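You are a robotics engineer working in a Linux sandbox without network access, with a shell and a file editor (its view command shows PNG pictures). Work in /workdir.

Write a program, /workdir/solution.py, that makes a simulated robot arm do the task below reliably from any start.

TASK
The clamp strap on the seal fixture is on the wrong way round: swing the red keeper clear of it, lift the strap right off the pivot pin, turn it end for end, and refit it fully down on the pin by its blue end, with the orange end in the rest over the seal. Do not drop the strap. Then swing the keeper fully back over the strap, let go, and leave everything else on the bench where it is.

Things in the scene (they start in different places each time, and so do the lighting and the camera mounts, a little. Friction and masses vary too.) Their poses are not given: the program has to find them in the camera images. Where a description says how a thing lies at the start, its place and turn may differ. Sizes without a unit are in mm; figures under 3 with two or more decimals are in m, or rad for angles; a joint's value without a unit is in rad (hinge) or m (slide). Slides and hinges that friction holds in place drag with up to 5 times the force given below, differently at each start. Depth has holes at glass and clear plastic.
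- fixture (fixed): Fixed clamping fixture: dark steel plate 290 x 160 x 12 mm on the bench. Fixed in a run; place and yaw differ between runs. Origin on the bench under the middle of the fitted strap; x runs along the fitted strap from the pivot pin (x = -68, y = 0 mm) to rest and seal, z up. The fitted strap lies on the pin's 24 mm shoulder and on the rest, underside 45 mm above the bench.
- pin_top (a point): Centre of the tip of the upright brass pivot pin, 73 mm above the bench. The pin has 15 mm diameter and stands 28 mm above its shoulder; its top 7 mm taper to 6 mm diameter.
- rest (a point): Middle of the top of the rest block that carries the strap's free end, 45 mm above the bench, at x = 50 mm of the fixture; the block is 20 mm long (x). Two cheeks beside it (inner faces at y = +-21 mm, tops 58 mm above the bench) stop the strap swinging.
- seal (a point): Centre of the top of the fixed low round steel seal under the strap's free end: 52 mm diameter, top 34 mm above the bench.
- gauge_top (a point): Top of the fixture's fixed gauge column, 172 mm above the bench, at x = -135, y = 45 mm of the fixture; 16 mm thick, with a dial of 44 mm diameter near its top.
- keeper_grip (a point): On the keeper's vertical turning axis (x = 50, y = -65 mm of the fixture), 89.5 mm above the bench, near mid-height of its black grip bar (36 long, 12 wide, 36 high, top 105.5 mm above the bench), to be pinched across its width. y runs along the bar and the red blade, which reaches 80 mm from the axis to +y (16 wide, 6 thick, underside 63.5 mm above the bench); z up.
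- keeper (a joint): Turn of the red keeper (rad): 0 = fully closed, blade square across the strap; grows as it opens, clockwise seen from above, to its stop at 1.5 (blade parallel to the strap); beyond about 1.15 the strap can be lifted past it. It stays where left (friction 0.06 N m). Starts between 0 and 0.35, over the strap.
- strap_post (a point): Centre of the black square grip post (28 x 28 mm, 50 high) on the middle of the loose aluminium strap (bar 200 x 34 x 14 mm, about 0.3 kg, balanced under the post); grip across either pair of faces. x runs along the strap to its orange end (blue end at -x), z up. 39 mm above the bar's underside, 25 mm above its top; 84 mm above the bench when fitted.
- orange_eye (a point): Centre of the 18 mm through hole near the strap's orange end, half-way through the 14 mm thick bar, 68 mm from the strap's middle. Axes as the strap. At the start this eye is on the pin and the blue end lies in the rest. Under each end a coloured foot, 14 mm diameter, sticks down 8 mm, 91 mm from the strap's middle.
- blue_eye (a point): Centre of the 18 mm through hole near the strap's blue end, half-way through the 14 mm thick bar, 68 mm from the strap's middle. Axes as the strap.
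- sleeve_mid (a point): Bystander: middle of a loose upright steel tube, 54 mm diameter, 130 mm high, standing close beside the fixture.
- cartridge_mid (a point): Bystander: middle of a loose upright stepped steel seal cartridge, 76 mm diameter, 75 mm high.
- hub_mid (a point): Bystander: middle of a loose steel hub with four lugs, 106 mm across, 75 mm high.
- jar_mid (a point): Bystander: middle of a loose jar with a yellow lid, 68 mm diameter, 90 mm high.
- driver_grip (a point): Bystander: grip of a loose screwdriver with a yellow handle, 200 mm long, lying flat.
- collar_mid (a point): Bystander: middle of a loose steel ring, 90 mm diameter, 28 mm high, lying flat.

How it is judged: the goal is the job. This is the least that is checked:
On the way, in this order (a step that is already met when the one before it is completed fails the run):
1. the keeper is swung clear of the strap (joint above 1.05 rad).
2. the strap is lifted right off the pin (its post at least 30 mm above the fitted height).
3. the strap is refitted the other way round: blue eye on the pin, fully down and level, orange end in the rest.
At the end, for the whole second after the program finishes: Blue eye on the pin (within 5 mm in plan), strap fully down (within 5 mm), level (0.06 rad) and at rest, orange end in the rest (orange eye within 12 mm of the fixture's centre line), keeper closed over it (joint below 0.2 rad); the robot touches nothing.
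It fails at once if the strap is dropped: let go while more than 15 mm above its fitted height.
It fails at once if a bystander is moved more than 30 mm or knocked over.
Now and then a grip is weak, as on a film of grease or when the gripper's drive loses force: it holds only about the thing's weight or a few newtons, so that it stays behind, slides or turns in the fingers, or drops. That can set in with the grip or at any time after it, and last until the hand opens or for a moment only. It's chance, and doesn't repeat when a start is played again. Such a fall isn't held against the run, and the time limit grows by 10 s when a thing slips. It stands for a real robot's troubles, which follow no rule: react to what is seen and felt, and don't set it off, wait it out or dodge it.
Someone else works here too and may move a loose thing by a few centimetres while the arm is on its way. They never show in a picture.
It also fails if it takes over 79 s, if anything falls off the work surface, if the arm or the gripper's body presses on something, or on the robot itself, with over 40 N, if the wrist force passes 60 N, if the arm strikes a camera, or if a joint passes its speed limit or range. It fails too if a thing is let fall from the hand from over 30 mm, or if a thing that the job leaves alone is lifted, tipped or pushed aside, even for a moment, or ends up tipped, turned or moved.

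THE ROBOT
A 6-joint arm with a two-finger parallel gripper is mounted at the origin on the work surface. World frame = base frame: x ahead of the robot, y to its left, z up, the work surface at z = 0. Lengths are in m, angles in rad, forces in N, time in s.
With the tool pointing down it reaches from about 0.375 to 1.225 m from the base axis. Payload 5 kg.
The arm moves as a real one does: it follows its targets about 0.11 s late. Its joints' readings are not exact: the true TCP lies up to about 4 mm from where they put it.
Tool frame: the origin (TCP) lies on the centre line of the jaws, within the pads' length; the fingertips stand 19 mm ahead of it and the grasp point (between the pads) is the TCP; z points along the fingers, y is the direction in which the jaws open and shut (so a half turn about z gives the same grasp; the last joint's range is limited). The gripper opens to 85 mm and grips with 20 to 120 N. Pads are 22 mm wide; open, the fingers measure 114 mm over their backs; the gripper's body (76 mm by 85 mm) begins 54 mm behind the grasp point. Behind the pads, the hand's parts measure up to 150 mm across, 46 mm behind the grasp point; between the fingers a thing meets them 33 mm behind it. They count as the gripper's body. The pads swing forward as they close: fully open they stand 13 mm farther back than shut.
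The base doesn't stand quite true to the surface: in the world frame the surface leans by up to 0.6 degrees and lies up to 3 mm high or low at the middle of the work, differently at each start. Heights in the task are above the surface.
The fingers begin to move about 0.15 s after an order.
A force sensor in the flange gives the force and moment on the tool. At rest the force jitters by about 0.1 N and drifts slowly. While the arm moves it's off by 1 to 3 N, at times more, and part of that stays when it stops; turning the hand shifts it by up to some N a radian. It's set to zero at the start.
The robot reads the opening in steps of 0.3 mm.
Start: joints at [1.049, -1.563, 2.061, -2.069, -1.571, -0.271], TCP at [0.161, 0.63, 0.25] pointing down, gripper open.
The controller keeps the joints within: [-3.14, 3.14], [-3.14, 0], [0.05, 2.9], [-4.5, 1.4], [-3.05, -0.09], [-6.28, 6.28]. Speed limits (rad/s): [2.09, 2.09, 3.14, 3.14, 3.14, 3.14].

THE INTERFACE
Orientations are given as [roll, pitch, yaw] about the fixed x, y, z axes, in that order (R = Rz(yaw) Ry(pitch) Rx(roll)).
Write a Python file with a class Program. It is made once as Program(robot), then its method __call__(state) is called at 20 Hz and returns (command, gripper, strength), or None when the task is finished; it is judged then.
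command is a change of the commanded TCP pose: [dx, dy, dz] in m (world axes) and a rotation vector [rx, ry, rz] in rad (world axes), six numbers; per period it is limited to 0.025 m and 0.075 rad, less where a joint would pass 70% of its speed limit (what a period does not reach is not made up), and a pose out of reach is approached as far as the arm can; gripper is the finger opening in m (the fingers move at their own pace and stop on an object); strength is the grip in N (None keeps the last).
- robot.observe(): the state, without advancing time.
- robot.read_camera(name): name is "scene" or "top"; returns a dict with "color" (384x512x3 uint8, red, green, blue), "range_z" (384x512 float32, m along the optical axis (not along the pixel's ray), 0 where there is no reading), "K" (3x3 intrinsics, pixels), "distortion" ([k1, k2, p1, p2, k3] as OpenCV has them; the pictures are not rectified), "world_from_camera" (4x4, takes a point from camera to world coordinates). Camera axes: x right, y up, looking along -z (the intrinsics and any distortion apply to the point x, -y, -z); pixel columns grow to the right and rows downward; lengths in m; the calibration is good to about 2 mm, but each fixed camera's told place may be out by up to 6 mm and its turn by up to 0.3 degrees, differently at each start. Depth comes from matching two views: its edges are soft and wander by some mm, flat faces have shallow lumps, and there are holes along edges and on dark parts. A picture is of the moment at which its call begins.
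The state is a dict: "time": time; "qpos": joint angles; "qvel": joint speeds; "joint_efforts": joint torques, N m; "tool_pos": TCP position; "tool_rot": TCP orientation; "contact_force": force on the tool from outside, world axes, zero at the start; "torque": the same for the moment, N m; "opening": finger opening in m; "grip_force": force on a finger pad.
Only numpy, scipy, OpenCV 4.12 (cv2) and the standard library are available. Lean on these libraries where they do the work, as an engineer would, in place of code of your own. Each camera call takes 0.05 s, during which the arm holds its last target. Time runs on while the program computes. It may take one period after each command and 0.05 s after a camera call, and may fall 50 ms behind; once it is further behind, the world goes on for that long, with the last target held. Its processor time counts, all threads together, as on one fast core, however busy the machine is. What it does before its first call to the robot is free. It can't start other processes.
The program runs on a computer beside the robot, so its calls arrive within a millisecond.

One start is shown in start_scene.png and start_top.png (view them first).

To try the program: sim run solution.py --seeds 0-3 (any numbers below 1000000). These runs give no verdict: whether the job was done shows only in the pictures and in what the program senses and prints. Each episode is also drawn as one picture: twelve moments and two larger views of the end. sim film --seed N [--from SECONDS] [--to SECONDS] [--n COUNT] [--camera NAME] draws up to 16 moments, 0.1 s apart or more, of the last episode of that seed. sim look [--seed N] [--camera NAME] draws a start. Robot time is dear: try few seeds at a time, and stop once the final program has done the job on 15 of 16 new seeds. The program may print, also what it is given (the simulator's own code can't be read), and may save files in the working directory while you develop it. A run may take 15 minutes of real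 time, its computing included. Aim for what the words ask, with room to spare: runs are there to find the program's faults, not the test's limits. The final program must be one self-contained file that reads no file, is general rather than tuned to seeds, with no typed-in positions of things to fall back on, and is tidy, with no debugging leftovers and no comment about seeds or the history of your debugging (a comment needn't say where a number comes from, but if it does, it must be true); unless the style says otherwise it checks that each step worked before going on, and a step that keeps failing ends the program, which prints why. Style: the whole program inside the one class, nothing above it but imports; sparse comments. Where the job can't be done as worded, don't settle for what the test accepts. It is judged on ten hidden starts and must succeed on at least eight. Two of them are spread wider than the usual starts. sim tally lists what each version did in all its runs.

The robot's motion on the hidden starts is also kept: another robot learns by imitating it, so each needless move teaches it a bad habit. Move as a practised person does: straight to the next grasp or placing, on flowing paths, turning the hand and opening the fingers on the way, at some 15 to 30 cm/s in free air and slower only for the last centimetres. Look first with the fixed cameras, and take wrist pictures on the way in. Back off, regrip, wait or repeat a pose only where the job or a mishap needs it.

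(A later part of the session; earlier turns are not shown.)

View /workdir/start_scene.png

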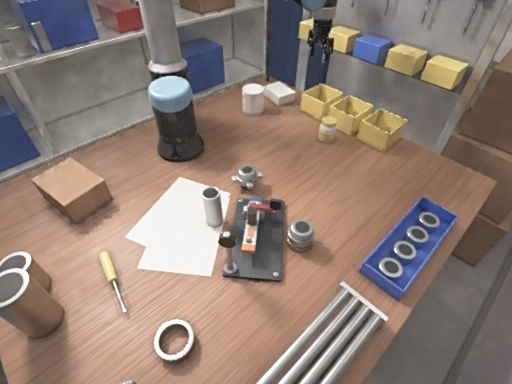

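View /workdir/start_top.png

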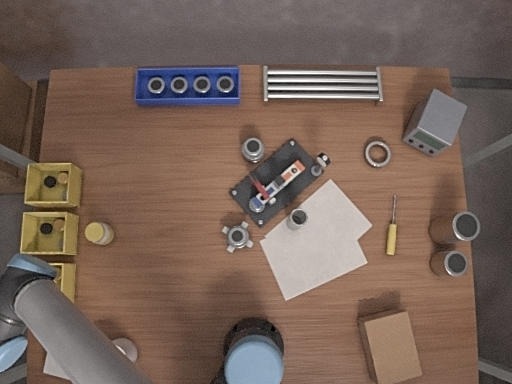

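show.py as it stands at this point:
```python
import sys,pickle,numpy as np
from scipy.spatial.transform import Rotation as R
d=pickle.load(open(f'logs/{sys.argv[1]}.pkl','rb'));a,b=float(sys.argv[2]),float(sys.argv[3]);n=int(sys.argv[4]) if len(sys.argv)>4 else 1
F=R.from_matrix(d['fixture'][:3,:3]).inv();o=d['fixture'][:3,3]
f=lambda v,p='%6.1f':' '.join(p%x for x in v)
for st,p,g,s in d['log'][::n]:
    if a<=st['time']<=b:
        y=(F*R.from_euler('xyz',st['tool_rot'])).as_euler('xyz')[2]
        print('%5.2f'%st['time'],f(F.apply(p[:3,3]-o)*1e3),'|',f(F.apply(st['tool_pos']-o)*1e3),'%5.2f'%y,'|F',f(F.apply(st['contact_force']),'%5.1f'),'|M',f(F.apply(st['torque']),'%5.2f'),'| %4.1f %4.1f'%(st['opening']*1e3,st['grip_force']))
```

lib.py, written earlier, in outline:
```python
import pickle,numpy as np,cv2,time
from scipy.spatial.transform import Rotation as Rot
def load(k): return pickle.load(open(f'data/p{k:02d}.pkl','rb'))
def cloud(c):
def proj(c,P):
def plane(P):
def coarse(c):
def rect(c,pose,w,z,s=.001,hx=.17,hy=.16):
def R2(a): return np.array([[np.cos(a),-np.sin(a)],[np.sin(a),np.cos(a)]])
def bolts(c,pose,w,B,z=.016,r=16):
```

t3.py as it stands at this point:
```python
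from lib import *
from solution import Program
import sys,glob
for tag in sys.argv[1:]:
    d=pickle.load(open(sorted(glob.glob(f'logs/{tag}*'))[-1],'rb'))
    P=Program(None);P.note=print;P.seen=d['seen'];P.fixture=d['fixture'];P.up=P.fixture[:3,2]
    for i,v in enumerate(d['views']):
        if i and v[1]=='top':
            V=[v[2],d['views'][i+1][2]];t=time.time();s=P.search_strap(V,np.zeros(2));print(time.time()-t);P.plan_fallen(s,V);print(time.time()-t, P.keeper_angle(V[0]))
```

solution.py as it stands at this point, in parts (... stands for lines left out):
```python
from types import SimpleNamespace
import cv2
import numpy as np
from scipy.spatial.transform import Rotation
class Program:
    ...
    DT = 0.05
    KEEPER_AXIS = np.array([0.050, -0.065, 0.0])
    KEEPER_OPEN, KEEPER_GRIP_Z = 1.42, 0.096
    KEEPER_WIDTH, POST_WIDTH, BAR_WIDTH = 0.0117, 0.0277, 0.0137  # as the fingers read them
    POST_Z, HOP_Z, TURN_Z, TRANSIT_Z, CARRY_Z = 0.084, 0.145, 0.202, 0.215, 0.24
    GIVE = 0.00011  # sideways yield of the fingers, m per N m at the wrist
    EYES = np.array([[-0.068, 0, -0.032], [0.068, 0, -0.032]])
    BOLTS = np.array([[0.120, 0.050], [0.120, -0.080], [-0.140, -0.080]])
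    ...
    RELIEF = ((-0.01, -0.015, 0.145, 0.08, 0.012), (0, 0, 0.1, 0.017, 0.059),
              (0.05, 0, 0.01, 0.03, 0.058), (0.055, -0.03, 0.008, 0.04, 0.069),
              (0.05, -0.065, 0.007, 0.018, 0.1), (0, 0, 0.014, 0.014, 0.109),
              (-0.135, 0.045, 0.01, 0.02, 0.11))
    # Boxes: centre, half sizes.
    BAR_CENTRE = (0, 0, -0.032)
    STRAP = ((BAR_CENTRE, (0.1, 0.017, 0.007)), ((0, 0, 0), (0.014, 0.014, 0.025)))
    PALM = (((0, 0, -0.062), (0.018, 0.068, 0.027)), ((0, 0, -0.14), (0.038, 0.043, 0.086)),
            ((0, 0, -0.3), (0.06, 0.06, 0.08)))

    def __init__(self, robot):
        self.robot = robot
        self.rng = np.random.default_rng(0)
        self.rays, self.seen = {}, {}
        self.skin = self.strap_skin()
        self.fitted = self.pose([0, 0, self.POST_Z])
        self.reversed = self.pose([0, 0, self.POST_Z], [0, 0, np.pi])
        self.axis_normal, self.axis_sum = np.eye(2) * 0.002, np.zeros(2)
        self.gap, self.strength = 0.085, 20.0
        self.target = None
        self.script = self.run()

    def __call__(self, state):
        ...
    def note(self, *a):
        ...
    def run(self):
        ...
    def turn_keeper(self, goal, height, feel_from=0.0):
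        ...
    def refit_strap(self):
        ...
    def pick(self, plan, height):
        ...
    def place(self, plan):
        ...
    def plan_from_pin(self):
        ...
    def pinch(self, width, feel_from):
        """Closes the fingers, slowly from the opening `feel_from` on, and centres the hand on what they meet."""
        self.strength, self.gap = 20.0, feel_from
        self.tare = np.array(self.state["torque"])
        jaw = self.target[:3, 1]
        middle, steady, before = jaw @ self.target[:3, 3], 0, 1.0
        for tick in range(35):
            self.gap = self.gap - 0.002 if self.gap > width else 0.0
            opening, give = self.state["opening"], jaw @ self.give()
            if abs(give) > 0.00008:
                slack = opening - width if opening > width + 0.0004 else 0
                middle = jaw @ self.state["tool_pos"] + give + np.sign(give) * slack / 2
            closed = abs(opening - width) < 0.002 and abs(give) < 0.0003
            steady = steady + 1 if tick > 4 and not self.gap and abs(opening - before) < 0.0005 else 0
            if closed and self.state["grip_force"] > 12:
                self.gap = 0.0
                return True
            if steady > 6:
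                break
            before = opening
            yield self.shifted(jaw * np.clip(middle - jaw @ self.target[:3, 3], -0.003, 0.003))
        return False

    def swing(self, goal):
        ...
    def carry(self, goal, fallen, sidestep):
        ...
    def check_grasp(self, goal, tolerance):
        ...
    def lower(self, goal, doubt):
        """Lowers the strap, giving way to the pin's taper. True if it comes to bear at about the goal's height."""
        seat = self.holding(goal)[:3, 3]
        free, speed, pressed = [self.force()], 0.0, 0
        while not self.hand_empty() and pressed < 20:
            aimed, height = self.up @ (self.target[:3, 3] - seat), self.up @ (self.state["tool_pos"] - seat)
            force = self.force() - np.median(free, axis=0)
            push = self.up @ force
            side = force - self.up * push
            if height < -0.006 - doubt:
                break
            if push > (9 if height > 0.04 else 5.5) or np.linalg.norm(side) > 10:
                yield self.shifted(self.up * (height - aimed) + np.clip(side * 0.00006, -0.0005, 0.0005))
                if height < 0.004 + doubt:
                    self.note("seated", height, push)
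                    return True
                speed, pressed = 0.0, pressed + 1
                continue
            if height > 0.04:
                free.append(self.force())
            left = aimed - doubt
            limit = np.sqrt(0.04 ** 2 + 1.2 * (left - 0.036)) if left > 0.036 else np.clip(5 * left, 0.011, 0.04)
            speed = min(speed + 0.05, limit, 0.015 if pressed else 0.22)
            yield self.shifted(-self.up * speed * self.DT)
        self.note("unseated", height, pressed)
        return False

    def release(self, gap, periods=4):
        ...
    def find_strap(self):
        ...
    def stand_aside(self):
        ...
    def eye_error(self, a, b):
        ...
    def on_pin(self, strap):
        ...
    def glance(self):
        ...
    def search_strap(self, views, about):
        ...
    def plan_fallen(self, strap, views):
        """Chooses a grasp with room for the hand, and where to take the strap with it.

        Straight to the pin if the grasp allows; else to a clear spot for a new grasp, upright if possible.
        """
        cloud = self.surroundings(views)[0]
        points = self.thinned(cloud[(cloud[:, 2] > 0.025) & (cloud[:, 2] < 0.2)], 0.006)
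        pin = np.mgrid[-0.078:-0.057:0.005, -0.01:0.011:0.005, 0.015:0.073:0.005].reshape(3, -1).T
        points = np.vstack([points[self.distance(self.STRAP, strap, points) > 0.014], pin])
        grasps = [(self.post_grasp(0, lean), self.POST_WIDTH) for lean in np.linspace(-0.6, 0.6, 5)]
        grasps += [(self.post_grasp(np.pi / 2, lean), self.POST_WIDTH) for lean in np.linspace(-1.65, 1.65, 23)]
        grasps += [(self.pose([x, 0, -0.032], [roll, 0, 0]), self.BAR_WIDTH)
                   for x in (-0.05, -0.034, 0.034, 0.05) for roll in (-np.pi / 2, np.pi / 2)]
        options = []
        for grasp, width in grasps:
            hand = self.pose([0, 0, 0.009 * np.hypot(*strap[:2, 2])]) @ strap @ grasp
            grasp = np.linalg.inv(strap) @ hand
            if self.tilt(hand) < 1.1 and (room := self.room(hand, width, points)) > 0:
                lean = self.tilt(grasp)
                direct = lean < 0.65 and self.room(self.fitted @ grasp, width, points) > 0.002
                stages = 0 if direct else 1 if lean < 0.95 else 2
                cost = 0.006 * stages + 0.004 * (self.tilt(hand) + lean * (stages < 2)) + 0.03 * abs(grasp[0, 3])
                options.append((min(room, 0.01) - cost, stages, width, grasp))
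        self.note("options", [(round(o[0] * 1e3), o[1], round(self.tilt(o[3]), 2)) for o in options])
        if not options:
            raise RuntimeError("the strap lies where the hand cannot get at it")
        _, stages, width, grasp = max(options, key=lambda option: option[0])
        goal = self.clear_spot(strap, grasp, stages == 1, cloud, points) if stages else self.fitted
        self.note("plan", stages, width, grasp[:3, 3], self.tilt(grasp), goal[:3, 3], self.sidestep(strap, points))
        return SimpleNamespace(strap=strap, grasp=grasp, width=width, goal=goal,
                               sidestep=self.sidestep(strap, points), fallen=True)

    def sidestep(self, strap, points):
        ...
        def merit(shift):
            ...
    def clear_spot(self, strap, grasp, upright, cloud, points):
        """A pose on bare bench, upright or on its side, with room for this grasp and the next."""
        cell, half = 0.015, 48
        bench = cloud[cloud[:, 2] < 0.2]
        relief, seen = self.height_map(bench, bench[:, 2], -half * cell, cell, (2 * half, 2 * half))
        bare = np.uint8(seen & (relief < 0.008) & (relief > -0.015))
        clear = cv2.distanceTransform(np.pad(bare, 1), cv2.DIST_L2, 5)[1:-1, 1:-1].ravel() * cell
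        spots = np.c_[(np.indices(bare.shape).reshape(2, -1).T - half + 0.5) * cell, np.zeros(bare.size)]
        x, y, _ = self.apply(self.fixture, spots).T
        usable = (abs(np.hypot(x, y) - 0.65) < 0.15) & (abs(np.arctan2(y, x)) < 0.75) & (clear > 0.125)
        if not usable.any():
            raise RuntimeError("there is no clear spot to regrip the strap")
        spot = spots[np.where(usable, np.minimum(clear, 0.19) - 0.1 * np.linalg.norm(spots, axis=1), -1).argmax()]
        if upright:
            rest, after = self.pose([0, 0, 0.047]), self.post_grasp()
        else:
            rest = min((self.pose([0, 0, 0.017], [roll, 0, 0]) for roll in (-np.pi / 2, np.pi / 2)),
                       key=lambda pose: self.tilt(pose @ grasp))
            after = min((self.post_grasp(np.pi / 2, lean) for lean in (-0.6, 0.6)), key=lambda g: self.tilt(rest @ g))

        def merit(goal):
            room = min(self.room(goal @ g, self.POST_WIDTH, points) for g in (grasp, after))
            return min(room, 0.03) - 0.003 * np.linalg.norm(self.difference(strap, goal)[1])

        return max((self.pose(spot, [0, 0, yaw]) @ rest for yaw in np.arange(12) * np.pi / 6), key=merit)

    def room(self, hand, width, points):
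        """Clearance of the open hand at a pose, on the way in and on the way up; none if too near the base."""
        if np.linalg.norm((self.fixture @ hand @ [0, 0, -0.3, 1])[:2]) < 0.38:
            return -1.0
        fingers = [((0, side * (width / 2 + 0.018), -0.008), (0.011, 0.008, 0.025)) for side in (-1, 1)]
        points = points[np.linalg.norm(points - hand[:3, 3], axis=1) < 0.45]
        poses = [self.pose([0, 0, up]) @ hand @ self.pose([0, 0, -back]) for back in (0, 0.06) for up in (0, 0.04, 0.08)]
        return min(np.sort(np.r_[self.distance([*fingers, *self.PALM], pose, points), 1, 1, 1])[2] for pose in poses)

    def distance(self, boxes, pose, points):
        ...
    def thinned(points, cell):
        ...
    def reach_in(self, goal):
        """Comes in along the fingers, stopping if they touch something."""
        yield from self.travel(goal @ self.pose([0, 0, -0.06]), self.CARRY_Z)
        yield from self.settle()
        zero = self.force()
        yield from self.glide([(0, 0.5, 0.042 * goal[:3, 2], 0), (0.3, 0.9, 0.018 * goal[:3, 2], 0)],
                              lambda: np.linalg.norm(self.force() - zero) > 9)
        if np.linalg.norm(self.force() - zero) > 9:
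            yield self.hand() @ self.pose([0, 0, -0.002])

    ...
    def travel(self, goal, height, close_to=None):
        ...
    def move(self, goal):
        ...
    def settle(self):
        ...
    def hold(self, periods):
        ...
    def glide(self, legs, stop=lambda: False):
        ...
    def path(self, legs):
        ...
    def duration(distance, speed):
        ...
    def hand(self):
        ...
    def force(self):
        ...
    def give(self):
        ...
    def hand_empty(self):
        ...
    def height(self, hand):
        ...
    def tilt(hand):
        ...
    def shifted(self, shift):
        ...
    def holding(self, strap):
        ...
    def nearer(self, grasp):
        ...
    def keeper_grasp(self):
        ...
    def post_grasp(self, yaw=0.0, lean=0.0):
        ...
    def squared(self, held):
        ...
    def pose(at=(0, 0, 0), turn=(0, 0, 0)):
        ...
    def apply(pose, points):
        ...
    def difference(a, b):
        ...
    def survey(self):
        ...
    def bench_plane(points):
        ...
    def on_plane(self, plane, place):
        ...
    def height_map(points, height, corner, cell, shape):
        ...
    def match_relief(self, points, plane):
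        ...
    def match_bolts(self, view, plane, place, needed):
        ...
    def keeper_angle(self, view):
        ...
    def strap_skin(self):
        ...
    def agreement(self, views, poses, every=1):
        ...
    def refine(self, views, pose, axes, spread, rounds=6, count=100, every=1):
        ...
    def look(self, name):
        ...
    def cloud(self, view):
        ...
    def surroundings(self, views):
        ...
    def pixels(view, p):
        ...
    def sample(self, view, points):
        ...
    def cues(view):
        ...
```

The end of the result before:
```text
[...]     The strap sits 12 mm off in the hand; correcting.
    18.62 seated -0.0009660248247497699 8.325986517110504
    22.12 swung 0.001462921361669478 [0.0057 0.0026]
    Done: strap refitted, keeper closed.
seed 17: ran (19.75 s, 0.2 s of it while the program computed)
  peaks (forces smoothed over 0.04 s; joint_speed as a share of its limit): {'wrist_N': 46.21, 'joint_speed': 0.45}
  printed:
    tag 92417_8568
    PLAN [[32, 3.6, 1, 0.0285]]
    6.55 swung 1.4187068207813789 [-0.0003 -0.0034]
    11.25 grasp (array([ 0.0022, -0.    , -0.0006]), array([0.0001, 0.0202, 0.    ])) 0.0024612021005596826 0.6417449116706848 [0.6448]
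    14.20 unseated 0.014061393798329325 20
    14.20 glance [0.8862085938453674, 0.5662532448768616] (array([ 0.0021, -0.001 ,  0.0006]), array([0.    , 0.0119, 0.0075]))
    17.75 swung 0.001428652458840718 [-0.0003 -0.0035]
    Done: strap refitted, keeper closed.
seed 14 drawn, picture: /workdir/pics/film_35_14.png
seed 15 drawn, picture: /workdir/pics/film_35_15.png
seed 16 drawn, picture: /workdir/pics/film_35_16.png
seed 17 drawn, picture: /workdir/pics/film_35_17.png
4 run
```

```bash
cd /workdir; python3 show.py 68486_8568 5.2 10.0 1 | cut -c1-140; python3 show.py 92417_8568 12.3 14.3; cat > t4.py <<'E'
from lib import *
from solution import Program
import sys,glob
ims=[]
for tag in sys.argv[1:]:
    d=pickle.load(open(sorted(glob.glob(f'logs/{tag}*'))[-1],'rb'))
    P=Program(None);P.note=print;P.seen=d['seen'];P.fixture=d['fixture'];P.up=P.fixture[:3,2]
    i=[i for i,v in enumerate(d['views']) if i and v[1]=='top'][0];V=[d['views'][i][2],d['views'][i+1][2]]
    c=P.surroundings(V)[0];b=c[c[:,2]<.2];r,s=P.height_map(b,b[:,2],-.72,.015,(96,96))
    im=cv2.applyColorMap(np.clip((r+.015)/.03*255,0,255).astype('u1'),cv2.COLORMAP_TURBO);im[~s]=0
    ims.append(np.vstack([cv2.resize(im,(512,512),interpolation=0),V[0]['color'][...,::-1]]))
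cv2.imwrite('z.png',np.hstack(ims))
E
python3 t4.py 93483_ 91570_ 60284_
```

View /workdir/z.png

```text
 5.22   48.9  -67.5   96.0 |   49.4  -67.7   96.2 -1.74 |F   2.3  10.3   4.8 |M  1.01 -0.11 -0.03 | 11.2 53.4
 5.27   48.8  -67.5   96.0 |   49.3  -67.7   96.2 -1.80 |F   3.7   9.0   3.8 |M  0.89 -0.35 -0.00 | 11.2 53.4
 5.32   48.6  -67.4   96.0 |   49.1  -67.7   96.2 -1.86 |F   6.1   9.9   3.0 |M  0.88 -0.43 -0.02 | 11.2 53.4
 5.37   48.5  -67.3   96.0 |   49.0  -67.6   96.2 -1.92 |F   4.9   9.6   3.9 |M  0.87 -0.44 -0.01 | 11.2 53.4
 5.42   48.5  -67.3   96.0 |   48.8  -67.4   96.0 -1.98 |F   4.6   7.7  -1.4 |M  0.30 -0.26 -0.22 | 17.1  0.0
 5.47   48.5  -67.3   96.0 |   48.7  -67.4   96.0 -2.03 |F   5.7   7.4  -0.3 |M  0.30 -0.26 -0.23 | 21.8  0.0
 5.52   48.5  -67.3   96.0 |   48.6  -67.4   96.0 -2.07 |F   5.6   6.6  -0.3 |M  0.29 -0.28 -0.24 | 22.0  0.0
 5.57   48.5  -67.3   96.0 |   48.5  -67.3   96.0 -2.09 |F   6.2   6.5   0.0 |M  0.29 -0.29 -0.23 | 22.0  0.0
 5.62   48.5  -67.3   96.0 |   48.5  -67.3   96.0 -2.09 |F   5.5   6.9  -0.0 |M  0.29 -0.29 -0.22 | 22.0  0.0
 5.67   48.5  -67.3   96.0 |   48.5  -67.3   96.0 -2.10 |F   6.3   6.8  -0.0 |M  0.29 -0.29 -0.22 | 22.0  0.0
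 5.72   48.5  -67.3   96.0 |   48.5  -67.3   96.0 -2.10 |F   6.6   6.7   0.3 |M  0.29 -0.29 -0.23 | 22.0  0.0
 5.77   48.5  -67.3   96.0 |   48.5  -67.3   96.0 -2.10 |F   6.4   7.0   0.1 |M  0.27 -0.29 -0.23 | 22.0  0.0
 5.82   48.6  -67.2   96.0 |   48.5  -67.3   96.0 -2.10 |F   5.5   6.7  -0.0 |M  0.29 -0.29 -0.23 | 28.0  0.0
 5.87   48.7  -67.1   96.0 |   48.5  -67.3   96.0 -2.10 |F   6.1   6.8  -0.5 |M  0.29 -0.30 -0.23 | 35.4  0.0
 5.92   48.8  -66.8   96.0 |   48.5  -67.3   96.0 -2.09 |F   6.0   7.1  -0.2 |M  0.29 -0.30 -0.24 | 39.7  0.0
 5.97   48.9  -66.6   96.0 |   48.6  -67.2   96.0 -2.08 |F   6.4   6.9  -0.2 |M  0.28 -0.28 -0.22 | 40.0  0.0
 6.02   49.1  -66.3   96.0 |   48.7  -67.0   96.0 -2.06 |F   6.0   6.7  -0.5 |M  0.27 -0.29 -0.23 | 40.0  0.0
 6.07   49.3  -66.0   96.0 |   48.8  -66.8   96.0 -2.03 |F   5.9   7.0  -0.1 |M  0.29 -0.27 -0.23 | 40.0  0.0
 6.12   49.4  -65.7   96.0 |   48.9  -66.6   96.0 -2.00 |F   5.4   7.3  -0.4 |M  0.30 -0.27 -0.23 | 40.0  0.0
 6.17   49.6  -65.4   96.0 |   49.1  -66.3   96.0 -1.96 |F   5.1   7.3  -0.1 |M  0.29 -0.26 -0.22 | 40.0  0.0
 6.22   49.7  -65.2   96.0 |   49.3  -66.0   96.0 -1.92 |F   4.7   6.9  -0.2 |M  0.29 -0.23 -0.21 | 40.0  0.0
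 6.27   49.8  -65.0   96.0 |   49.4  -65.7   96.0 -1.88 |F   5.4   7.4   0.6 |M  0.30 -0.24 -0.22 | 40.0  0.0
 6.32   49.9  -64.9   96.0 |   49.6  -65.5   96.0 -1.85 |F   4.8   6.4   0.3 |M  0.30 -0.24 -0.21 | 40.0  0.0
 6.37   49.9  -64.8   96.0 |   49.7  -65.2   96.0 -1.82 |F   4.4   6.3   0.5 |M  0.29 -0.21 -0.21 | 40.0  0.0
 6.42   50.0  -64.8   96.0 |   49.8  -65.1   96.0 -1.79 |F   3.9   6.5  -0.3 |M  0.29 -0.23 -0.22 | 40.0  0.0
 6.47   50.0  -64.8   96.0 |   49.9  -64.9   96.0 -1.77 |F   3.9   6.1  -0.1 |M  0.30 -0.22 -0.21 | 40.0  0.0
 6.52   50.0  -64.8   96.0 |   49.9  -64.9   96.0 -1.76 |F   4.1   6.2  -0.1 |M  0.28 -0.22 -0.20 | 40.0  0.0
 6.57   50.0  -64.8   96.0 |   49.9  -64.8   96.0 -1.76 |F   4.3   7.1   0.0 |M  0.30 -0.22 -0.21 | 40.0  0.0
 6.62   50.0  -64.8   96.0 |   50.0  -64.8   96.0 -1.76 |F   4.0   6.8  -0.5 |M  0.29 -0.22 -0.21 | 40.0  0.0
 6.67   50.0  -64.8   96.0 |   50.0  -64.8   96.0 -1.75 |F   4.1   6.6   0.0 |M  0.28 -0.22 -0.21 | 40.0  0.0
 6.72   50.0  -64.8   96.0 |   50.0  -64.8   96.0 -1.75 |F   4.5   7.0  -0.2 |M  0.28 -0.22 -0.21 | 34.0  0.0
 6.77   50.0  -64.8   96.0 |   50.0  -64.8   96.0 -1.75 |F   4.4   6.5  -0.3 |M  0.27 -0.21 -0.21 | 26.7  0.0
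 6.82   50.0  -64.8   96.0 |   50.0  -64.8   96.0 -1.75 |F   4.4   6.7  -0.0 |M  0.28 -0.21 -0.21 | 19.3  0.0
 6.87   50.0  -64.8   96.0 |   50.0  -64.8   96.0 -1.75 |F   4.3   6.6  -0.4 |M  0.28 -0.22 -0.22 | 16.0  0.0
 6.92   50.0  -64.8   96.0 |   50.0  -64.8   96.0 -1.75 |F   5.3   7.8   2.6 |M  0.60 -0.55 -0.39 | 14.4 17.1
 6.97   50.0  -64.8   96.0 |   50.0  -64.8   96.1 -1.75 |F   5.4   7.4   1.7 |M  0.51 -0.56 -0.38 | 14.4 17.1
 7.02   50.0  -64.8   96.0 |   50.0  -64.8   96.1 -1.75 |F   5.2   7.3   1.4 |M  0.50 -0.55 -0.38 | 14.4 17.1
 7.07   50.0  -64.8   96.0 |   50.0  -64.8   96.1 -1.75 |F   5.2   7.5   1.4 |M  0.49 -0.56 -0.39 | 14.4 17.1
 7.12   50.0  -64.8   96.0 |   50.0  -64.8   96.1 -1.75 |F   5.3   7.1   1.2 |M  0.49 -0.55 -0.38 | 14.4 17.1
 7.17   50.0  -64.8   96.0 |   50.0  -64.8   96.1 -1.75 |F   5.3   7.2   1.7 |M  0.49 -0.55 -0.38 | 14.4 17.1
 7.22   50.0  -64.8   96.0 |   50.0  -64.8   96.1 -1.75 |F   5.4   7.4   1.7 |M  0.50 -0.55 -0.39 | 14.4 17.1
 7.27   50.0  -64.8   96.0 |   50.0  -64.8   96.1 -1.75 |F   5.3   7.3   1.6 |M  0.48 -0.55 -0.39 | 14.4 17.1
 7.32   50.0  -64.8   96.0 |   50.0  -64.8   96.1 -1.75 |F   5.7   7.6   1.7 |M  0.49 -0.55 -0.38 | 14.4 17.1
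 7.37   50.0  -64.8   96.0 |   50.0  -64.8   96.1 -1.75 |F   5.3   7.0   1.4 |M  0.49 -0.55 -0.38 | 14.4 17.1
 7.42   50.0  -64.8   96.0 |   50.0  -64.8   96.1 -1.75 |F   4.9   7.0   1.5 |M  0.49 -0.55 -0.38 | 14.4 17.1
 7.47   50.0  -64.8   96.0 |   50.0  -64.8   96.0 -1.75 |F   4.2   6.4   0.5 |M  0.29 -0.21 -0.21 | 20.4  0.0
 7.52   50.0  -64.8   96.0 |   50.0  -64.8   96.0 -1.75 |F   4.3   6.4   0.0 |M  0.28 -0.22 -0.21 | 27.7  0.0
 7.57   50.0  -64.8   96.0 |   50.0  -64.8   96.0 -1.75 |F   4.3   6.6  -0.3 |M  0.29 -0.22 -0.22 | 35.4  0.0
 7.62   50.0  -64.8   96.0 |   50.0  -64.8   96.0 -1.75 |F   4.1   6.4  -0.3 |M  0.28 -0.21 -0.21 | 39.7  0.0
 7.67   50.0  -64.8   96.0 |   50.0  -64.8   96.0 -1.75 |F   4.7   6.2  -0.2 |M  0.28 -0.21 -0.21 | 40.0  0.0
 7.72   50.0  -64.8   96.0 |   50.0  -64.8   96.0 -1.75 |F   4.5   6.1   0.1 |M  0.28 -0.21 -0.21 | 40.0  0.0
 7.77   50.0  -64.8   96.0 |   50.0  -64.8   96.0 -1.75 |F   4.3   6.5   0.2 |M  0.29 -0.21 -0.21 | 40.0  0.0
 7.82   50.0  -64.8   96.0 |   50.0  -64.8   96.0 -1.75 |F   4.3   6.8  -0.0 |M  0.29 -0.21 -0.20 | 40.0  0.0
 7.87   50.0  -64.8   96.0 |   50.0  -64.8   96.0 -1.75 |F   4.2   6.8   0.3 |M  0.28 -0.21 -0.21 | 40.0  0.0
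 7.92   50.0  -64.8   96.0 |   50.0  -64.8   96.0 -1.75 |F   4.0   6.5   0.2 |M  0.28 -0.22 -0.21 | 34.0  0.0
 7.97   50.0  -64.8   96.0 |   50.0  -64.8   96.0 -1.75 |F   4.2   6.6  -0.3 |M  0.28 -0.21 -0.21 | 26.7  0.0
 8.02   50.0  -64.8   96.0 |   50.0  -64.8   96.0 -1.75 |F   4.1   6.4  -0.0 |M  0.28 -0.22 -0.21 | 19.3  0.0
 8.07   50.0  -64.8   96.0 |   50.0  -64.8   96.0 -1.75 |F   4.4   6.7   0.1 |M  0.28 -0.21 -0.21 | 16.0  0.0
 8.12   50.0  -64.8   96.0 |   50.0  -64.8   96.0 -1.75 |F   5.3   7.2   1.2 |M  0.49 -0.55 -0.39 | 14.4 12.5
 8.17   50.0  -64.8   96.0 |   50.0  -64.8   96.1 -1.75 |F   5.1   7.4   1.6 |M  0.54 -0.54 -0.37 | 13.9 18.0
 8.22   50.0  -64.8   96.0 |   50.0  -64.8   96.1 -1.75 |F   5.2   7.0   1.6 |M  0.51 -0.53 -0.37 | 13.9 18.0
 8.27   50.0  -64.8   96.0 |   50.0  -64.8   96.1 -1.75 |F   5.3   7.4   1.3 |M  0.50 -0.54 -0.36 | 13.9 18.0
 8.32   50.0  -64.8   96.0 |   50.0  -64.8   96.1 -1.75 |F   5.5   7.4   1.6 |M  0.50 -0.54 -0.36 | 13.9 18.0
 8.37   50.0  -64.8   96.0 |   50.0  -64.8   96.1 -1.75 |F   5.2   7.2   1.5 |M  0.50 -0.54 -0.37 | 13.9 18.0
 8.42   50.0  -64.8   96.0 |   50.0  -64.8   96.1 -1.75 |F   5.3   7.5   1.2 |M  0.50 -0.53 -0.36 | 13.9 18.0
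 8.47   50.0  -64.8   96.0 |   50.0  -64.8   96.1 -1.75 |F   5.2   7.2   1.6 |M  0.50 -0.54 -0.37 | 13.9 18.0
 8.52   50.0  -64.8   96.0 |   50.0  -64.8   96.1 -1.75 |F   5.1   7.1   1.7 |M  0.50 -0.54 -0.36 | 13.9 18.0
 8.57   50.0  -64.8   96.0 |   50.0  -64.8   96.1 -1.75 |F   5.2   7.4   1.5 |M  0.50 -0.54 -0.37 | 13.9 18.0
 8.62   50.0  -64.8   96.0 |   50.0  -64.8   96.0 -1.75 |F   5.2   7.3   1.9 |M  0.51 -0.54 -0.37 | 13.9 18.0
 8.67   50.0  -64.8   96.0 |   50.0  -64.8   96.1 -1.75 |F   5.4   7.3   1.5 |M  0.51 -0.54 -0.36 | 13.9 18.0
 8.72   50.0  -64.8   96.0 |   50.0  -64.8   96.0 -1.75 |F   4.6   6.4  -0.0 |M  0.30 -0.22 -0.22 | 19.6  0.0
 8.77   50.0  -64.8   96.0 |   50.0  -64.8   96.0 -1.75 |F   4.2   6.4   0.2 |M  0.28 -0.22 -0.21 | 27.2  0.0
 8.82   50.0  -64.8   96.0 |   50.0  -64.8   96.0 -1.75 |F   4.3   6.6   0.2 |M  0.28 -0.22 -0.21 | 34.5  0.0
 8.87   50.0  -64.8   96.0 |   50.0  -64.8   96.0 -1.75 |F   4.1   6.3  -0.2 |M  0.29 -0.22 -0.21 | 39.7  0.0
 8.92   50.0  -64.8   96.0 |   50.0  -64.8   96.0 -1.75 |F   4.4   6.6  -0.1 |M  0.27 -0.21 -0.21 | 40.0  0.0
 8.97   50.0  -64.8   96.0 |   50.0  -64.8   96.0 -1.75 |F   4.6   6.3   0.0 |M  0.28 -0.22 -0.21 | 40.0  0.0
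 9.02   50.0  -64.8   96.0 |   50.0  -64.8   96.0 -1.75 |F   4.8   6.6   0.4 |M  0.28 -0.22 -0.21 | 40.0  0.0
 9.07   50.0  -64.8   96.0 |   50.0  -64.8   96.0 -1.75 |F   4.6   6.2  -0.0 |M  0.28 -0.22 -0.21 | 40.0  0.0
 9.12   50.0  -64.8   96.0 |   50.0  -64.8   96.0 -1.75 |F   4.4   6.3  -0.2 |M  0.27 -0.21 -0.21 | 40.0  0.0
 9.17   50.0  -64.8   96.0 |   50.0  -64.8   96.0 -1.75 |F   4.1   6.7  -0.0 |M  0.29 -0.22 -0.22 | 34.0  0.0
 9.22   50.0  -64.8   96.0 |   50.0  -64.8   96.0 -1.75 |F   4.7   6.5  -0.2 |M  0.28 -0.22 -0.22 | 26.7  0.0
 9.27   50.0  -64.8   96.0 |   50.0  -64.8   96.0 -1.75 |F   4.4   6.5   0.5 |M  0.28 -0.22 -0.21 | 19.3  0.0
 9.32   50.0  -64.8   96.0 |   50.0  -64.8   96.0 -1.75 |F   4.7   6.8  -0.2 |M  0.29 -0.22 -0.21 | 16.0  0.0
 9.37   50.0  -64.8   96.0 |   50.0  -64.8   96.0 -1.75 |F   5.6   6.8   0.7 |M  0.34 -0.56 -0.35 | 14.1  6.8
 9.42   50.0  -64.8   96.0 |   50.0  -64.8   96.0 -1.75 |F   5.6   7.0   1.7 |M  0.56 -0.52 -0.36 | 13.1 18.3
 9.47   50.0  -64.8   96.0 |   50.0  -64.8   96.1 -1.75 |F   5.2   8.6   3.3 |M  0.78 -0.49 -0.37 | 11.7 46.8
 9.52   50.0  -64.8   96.0 |   50.0  -64.8   96.1 -1.75 |F   4.3   7.9   2.2 |M  0.64 -0.33 -0.35 | 11.7 46.4
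 9.57   50.0  -64.9   96.0 |   50.0  -64.9   96.1 -1.76 |F   4.3   6.9   1.8 |M  0.34 -0.23 -0.32 | 11.4 46.7
 9.62   50.0  -64.9   96.0 |   50.0  -64.9   96.1 -1.77 |F   4.1   7.3   1.2 |M  0.42 -0.23 -0.27 | 11.4 47.2
 9.67   50.0  -64.8   96.0 |   50.0  -64.9   96.1 -1.79 |F   4.0   8.7   2.8 |M  0.71 -0.23 -0.03 | 11.4 48.2
 9.72   50.0  -64.8   96.0 |   50.0  -64.9   96.1 -1.82 |F   4.6   9.1   2.4 |M  0.79 -0.26 -0.02 | 11.4 48.2
 9.77   50.0  -64.8   96.0 |   50.0  -64.9   96.1 -1.86 |F   4.6   7.6   2.6 |M  0.74 -0.29 -0.02 | 11.4 48.3
 9.82   50.0  -64.8   96.0 |   50.0  -64.9   96.1 -1.91 |F   4.2   7.1   2.3 |M  0.66 -0.28 -0.01 | 11.4 48.2
 9.87   50.0  -64.8   96.0 |   50.0  -64.9   96.1 -1.96 |F   5.6   6.7   2.1 |M  0.63 -0.30 -0.02 | 11.4 48.2
 9.92   50.1  -64.9   96.0 |   50.0  -64.9   96.1 -2.02 |F   6.1   7.0   3.2 |M  0.62 -0.31 -0.02 | 11.4 48.2
 9.97   50.1  -64.9   96.0 |   50.0  -64.9   96.1 -2.08 |F   7.1   7.9   2.0 |M  0.63 -0.28 -0.02 | 11.4 48.2
12.30   -0.0    0.0  104.5 |    0.0    0.2  110.4  0.00 |F   0.5  -0.2  -2.3 |M -0.03  0.00  0.00 | 27.2 33.1
12.35   -0.0    0.0  102.5 |    0.0    0.2  108.4  0.00 |F  -0.5  -0.7  -2.1 |M -0.02  0.01  0.00 | 27.2 33.1
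12.40   -0.0    0.0  100.5 |    0.0    0.2  106.4  0.00 |F  -0.8  -0.0  -3.1 |M -0.03 -0.01 -0.01 | 27.2 33.1
12.45   -0.0    0.0   98.5 |    0.0    0.2  104.4  0.00 |F  -0.3  -0.2  -3.0 |M -0.03  0.01  0.02 | 27.2 33.1
12.50    0.1    0.4  102.8 |   -0.1   -0.1  102.8  0.00 |F   2.7   7.1  38.9 |M  2.49 -1.17  0.05 | 27.2 38.2
12.55    0.4    1.0  102.7 |   -0.5   -1.4  102.7  0.00 |F   4.9   8.6  41.4 |M  2.75 -1.66 -0.04 | 27.5 38.9
12.60    0.3    0.7  103.0 |   -0.4   -1.3  103.0  0.00 |F  -1.8  -3.6  10.7 |M -1.21  0.07 -0.08 | 27.2 34.9
12.65    0.3    0.6  103.0 |   -0.2   -0.5  103.0  0.00 |F  -1.3  -1.2   5.3 |M -0.46 -0.04 -0.06 | 27.2 34.4
12.70    0.3    0.6  102.3 |    0.1    0.1  103.1  0.00 |F  -0.3  -1.1   3.0 |M -0.36 -0.14 -0.07 | 27.2 34.0
12.75    0.3    0.6  101.5 |    0.2    0.3  103.1  0.00 |F  -0.5  -1.1   2.2 |M -0.33 -0.10 -0.06 | 27.2 33.9
12.80    0.3    0.8  103.0 |    0.1    0.3  103.0  0.00 |F   1.1   3.1  13.1 |M  0.86 -0.52 -0.00 | 27.2 35.3
12.85    0.5    1.0  103.0 |    0.1    0.1  103.0  0.00 |F   2.0   3.8  18.4 |M  1.33 -0.77  0.03 | 27.2 36.1
12.90    0.4    0.9  103.1 |    0.1    0.1  103.1  0.00 |F  -1.0  -1.9   3.7 |M -0.48 -0.03 -0.07 | 27.2 34.1
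12.95    0.4    0.9  102.3 |    0.2    0.5  103.1 -0.00 |F  -0.1  -1.0   2.0 |M -0.35 -0.11 -0.06 | 27.2 34.0
13.00    0.4    0.9  101.6 |    0.3    0.6  103.1 -0.00 |F  -0.6  -0.8   1.7 |M -0.30 -0.08 -0.06 | 27.2 33.9
13.05    0.5    1.1  103.0 |    0.3    0.6  103.0 -0.00 |F   0.7   2.6  11.6 |M  0.81 -0.40  0.01 | 27.2 35.2
13.10    0.6    1.3  103.0 |    0.2    0.4  103.0  0.00 |F   2.1   4.2  18.0 |M  1.32 -0.70  0.03 | 27.2 36.0
13.15    0.5    1.2  103.1 |    0.2    0.4  103.1  0.00 |F  -1.2  -1.5   3.4 |M -0.43 -0.01 -0.06 | 27.2 34.1
13.20    0.5    1.2  102.3 |    0.4    0.7  103.1 -0.00 |F  -0.4  -1.3   2.2 |M -0.35 -0.12 -0.05 | 27.2 33.9
13.25    0.5    1.2  101.6 |    0.4    0.9  103.2 -0.00 |F  -0.9  -0.6   1.9 |M -0.31 -0.10 -0.06 | 27.2 33.9
13.30    0.6    1.4  103.0 |    0.4    0.9  103.0 -0.00 |F   0.7   2.7  11.9 |M  0.78 -0.42  0.00 | 27.2 35.1
13.35    0.7    1.6  103.0 |    0.4    0.7  103.0  0.00 |F   1.3   4.5  17.6 |M  1.32 -0.73  0.02 | 27.2 36.0
13.40    0.7    1.6  102.2 |    0.4    0.7  103.1  0.00 |F  -1.3  -1.7   3.2 |M -0.45 -0.04 -0.06 | 27.2 34.1
13.45    0.7    1.6  101.5 |    0.5    1.0  103.1 -0.00 |F  -0.8  -1.1   3.0 |M -0.35 -0.08 -0.07 | 27.2 34.0
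13.50    0.7    1.7  103.0 |    0.5    1.1  103.0 -0.00 |F   0.6   1.9  12.3 |M  0.56 -0.41 -0.06 | 27.2 35.2
13.55    0.8    2.0  103.0 |    0.4    0.9  103.0  0.00 |F   1.7   5.0  19.6 |M  1.43 -0.74  0.01 | 27.2 36.2
13.60    0.8    1.9  103.1 |    0.5    1.0  103.1  0.00 |F  -1.1  -1.8   3.4 |M -0.50 -0.04 -0.08 | 27.2 34.1
13.65    0.8    1.9  102.3 |    0.6    1.3  103.2  0.00 |F  -1.8  -3.6   0.2 |M -1.22  0.23  0.15 | 27.2 33.7
13.70    0.8    1.9  101.6 |    0.6    1.4  103.2  0.00 |F  -2.0  -4.2  -1.0 |M -1.40  0.33  0.24 | 27.2 33.5
13.75    0.6    1.8  103.1 |    0.6    1.4  103.1  0.00 |F  -3.1  -1.6   4.7 |M -0.48  0.58  0.22 | 27.2 34.3
13.80    0.7    2.0  103.0 |    0.5    1.2  103.0  0.00 |F   0.8   4.4  17.7 |M  1.23 -0.46  0.11 | 27.2 36.0
13.85    0.7    2.0  102.2 |    0.4    1.3  103.1  0.00 |F  -1.6  -2.9   1.0 |M -1.01  0.11  0.11 | 27.2 33.9
13.90    0.7    2.0  101.5 |    0.5    1.4  103.2  0.00 |F  -1.9  -4.2  -0.6 |M -1.38  0.22  0.19 | 27.2 33.6
13.95    0.5    1.9  103.1 |    0.4    1.4  103.1  0.00 |F  -2.4  -1.8   5.1 |M -0.68  0.42  0.18 | 27.2 34.4
14.00    0.6    2.2  102.9 |    0.4    1.3  102.9  0.00 |F   1.5   4.3  18.5 |M  1.28 -0.65  0.09 | 27.2 36.2
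14.05    0.6    2.2  102.2 |    0.4    1.3  103.1  0.00 |F  -1.4  -3.4   1.4 |M -1.11  0.07  0.10 | 27.2 33.9
14.10    0.6    2.2  101.4 |    0.4    1.5  103.2  0.00 |F  -1.7  -4.8   0.3 |M -1.48  0.25  0.23 | 27.2 33.6
14.15    0.5    2.0  103.1 |    0.4    1.5  103.1  0.00 |F  -2.2  -2.7   5.3 |M -0.81  0.37  0.22 | 27.2 34.4
14.20    0.5    2.0  103.1 |    0.3    1.4  103.0  0.00 |F   1.1   3.3  18.6 |M  1.13 -0.60  0.14 | 27.2 36.1
14.30    0.5    2.0  103.1 |    0.4    1.5  103.2  0.00 |F  -1.2  -3.9  -1.6 |M -1.32  0.17  0.22 | 27.2 33.5
```

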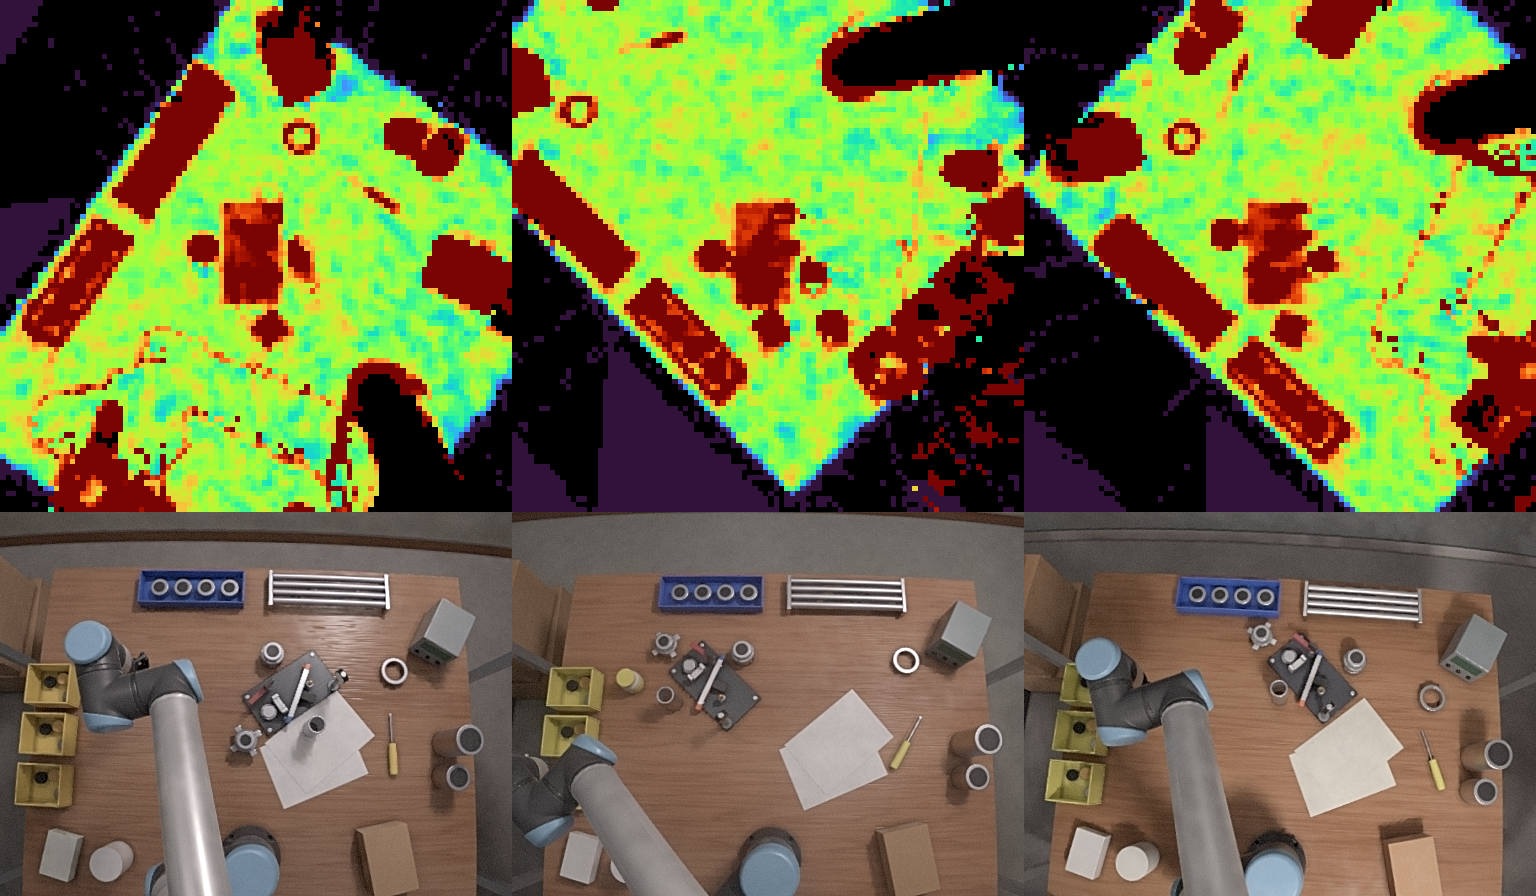

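```bash
cd /workdir; python3 - <<'E'
s=open('solution.py').read()
def rep(a,b,new):
    global s
    i=s.index(a);j=s.index(b,i);s=s[:i]+new+s[j:]
def sub(a,b):
    global s
    assert s.count(a)==1,(a,s.count(a));s=s.replace(a,b)
rep("            opening, give = self.state","            before = opening",'''            opening, grip, give = self.state["opening"], self.state["grip_force"], jaw @ self.give()
            if abs(give) > 0.00008:
                one_finger = grip < 2.5 * abs(give) / self.GIVE
                slack = max(opening - width, 0) * one_finger
                middle = jaw @ self.state["tool_pos"] + give + np.sign(give) * slack / 2
            if grip > 12 and abs(give) < 0.0003:
                self.gap = 0.0
                if abs(opening - width) < 0.002:
                    return True
                self.strength = 50.0  # squares up a thing that is held askew
            steady = steady + 1 if tick > 4 and not self.gap and abs(opening - before) < 0.0005 else 0
            if steady > 7:
                break
''')
sub('''                yield self.shifted(self.up * (height - aimed) + np.clip(side * 0.00006, -0.0005, 0.0005))
''','''                on_taper = np.linalg.norm(side) > 0.4 * push
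                yield self.shifted(self.up * (height - aimed) + on_taper * np.clip(side * 0.00006, -0.0005, 0.0005))
''')
sub("speed, pressed = 0.0, pressed + 1","speed, pressed = 0.0, pressed + (1 if on_taper else 5)")
sub("self.height_map(bench, bench[:, 2], -half","self.height_map(bench, np.minimum(bench[:, 2], 0.02), -half")
rep("    PALM = (","\n    def __init__",'''    PALM = (((0, 0, -0.036), (0.018, 0.048, 0.008)), ((0, 0, -0.066), (0.018, 0.067, 0.023)),
            ((0, 0, -0.14), (0.038, 0.043, 0.086)), ((0, 0, -0.3), (0.06, 0.06, 0.08)))
''')
rep("        grasps += [(self.pose([x, 0, -0.032]","        options = []",'''        grasps += [(self.pose(self.BAR_CENTRE) @ self.pose([x, 0, 0], [roll, 0, 0]) @ self.pose(turn=[0, lean, 0]),
                    self.BAR_WIDTH) for x in (-0.07, -0.054, -0.038, 0.038, 0.054, 0.07)
                   for roll in (-np.pi / 2, np.pi / 2) for lean in (-0.6, -0.3, 0, 0.3, 0.6)]
''')
sub("(room := self.room(hand, width, points)) > 0:","(room := self.room(hand, width, points)) > -0.005:")
sub("pin = np.mgrid[-0.078:-0.057:0.005, -0.01:0.011:0.005, 0.015:0.073:0.005].reshape(3, -1).T","pin = np.mgrid[-0.076:-0.059:0.004, -0.008:0.009:0.004, 0.015:0.073:0.005].reshape(3, -1).T")
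sub("[(0, 0.5, 0.042 * goal[:3, 2], 0), (0.3, 0.9, 0.018 * goal[:3, 2], 0)]","[(0, 0.8, 0.04 * goal[:3, 2], 0), (0.5, 1.0, 0.02 * goal[:3, 2], 0)]")
sub("return -1.0","return -np.inf")
sub('self.note("plan", stages,','self.note("plan", self.room(strap @ grasp, width, points), stages,')
open('solution.py','w').write(s)
E
OMP_NUM_THREADS=1 python3 t3.py 17228_ 32034_ 59000_ 60284_ 94675_ 93483_ 91570_ 2>&1 | grep -v -e options -e search
```

```text
1.8571069240570068
plan 0.007891988874123672 2 0.0137 [ 0.038  -0.009  -0.0324] 1.5707963267948968 [0.2475 0.2325 0.017 ] [0.008 0.    0.   ]
4.039194822311401 1.41
1.796821117401123
plan 0.0008306340082750319 0 0.0277 [0.     0.     0.0057] 1.4901161193847656e-08 [0.    0.    0.084] [-0.016 -0.008  0.   ]
3.5237157344818115 1.41
1.6884779930114746
plan 0.0070968469970498875 2 0.0137 [ 0.07    0.009  -0.0324] 1.5707963267948968 [0.4275 0.0675 0.017 ] [0.016 0.016 0.   ]
4.167526721954346 1.4000000000000001
1.6791820526123047
plan -0.002470952576014925 2 0.0137 [-0.038  -0.009  -0.0324] 1.5707963267948968 [0.1575 0.2925 0.017 ] [ 0.    -0.016  0.   ]
3.687629222869873 1.41
1.17413330078125
plan -0.00026312688795426115 2 0.0137 [ 0.0378 -0.009  -0.0324] 1.5707963267948968 [0.3375 0.1875 0.017 ] [-0.016 -0.008  0.   ]
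3.5156991481781006 1.41
Traceback (most recent call last):
  File "/workdir/t3.py", line 9, in <module>
    raise RuntimeError("the strap is nowhere to be seen")
RuntimeError: the strap is nowhere to be seen
```

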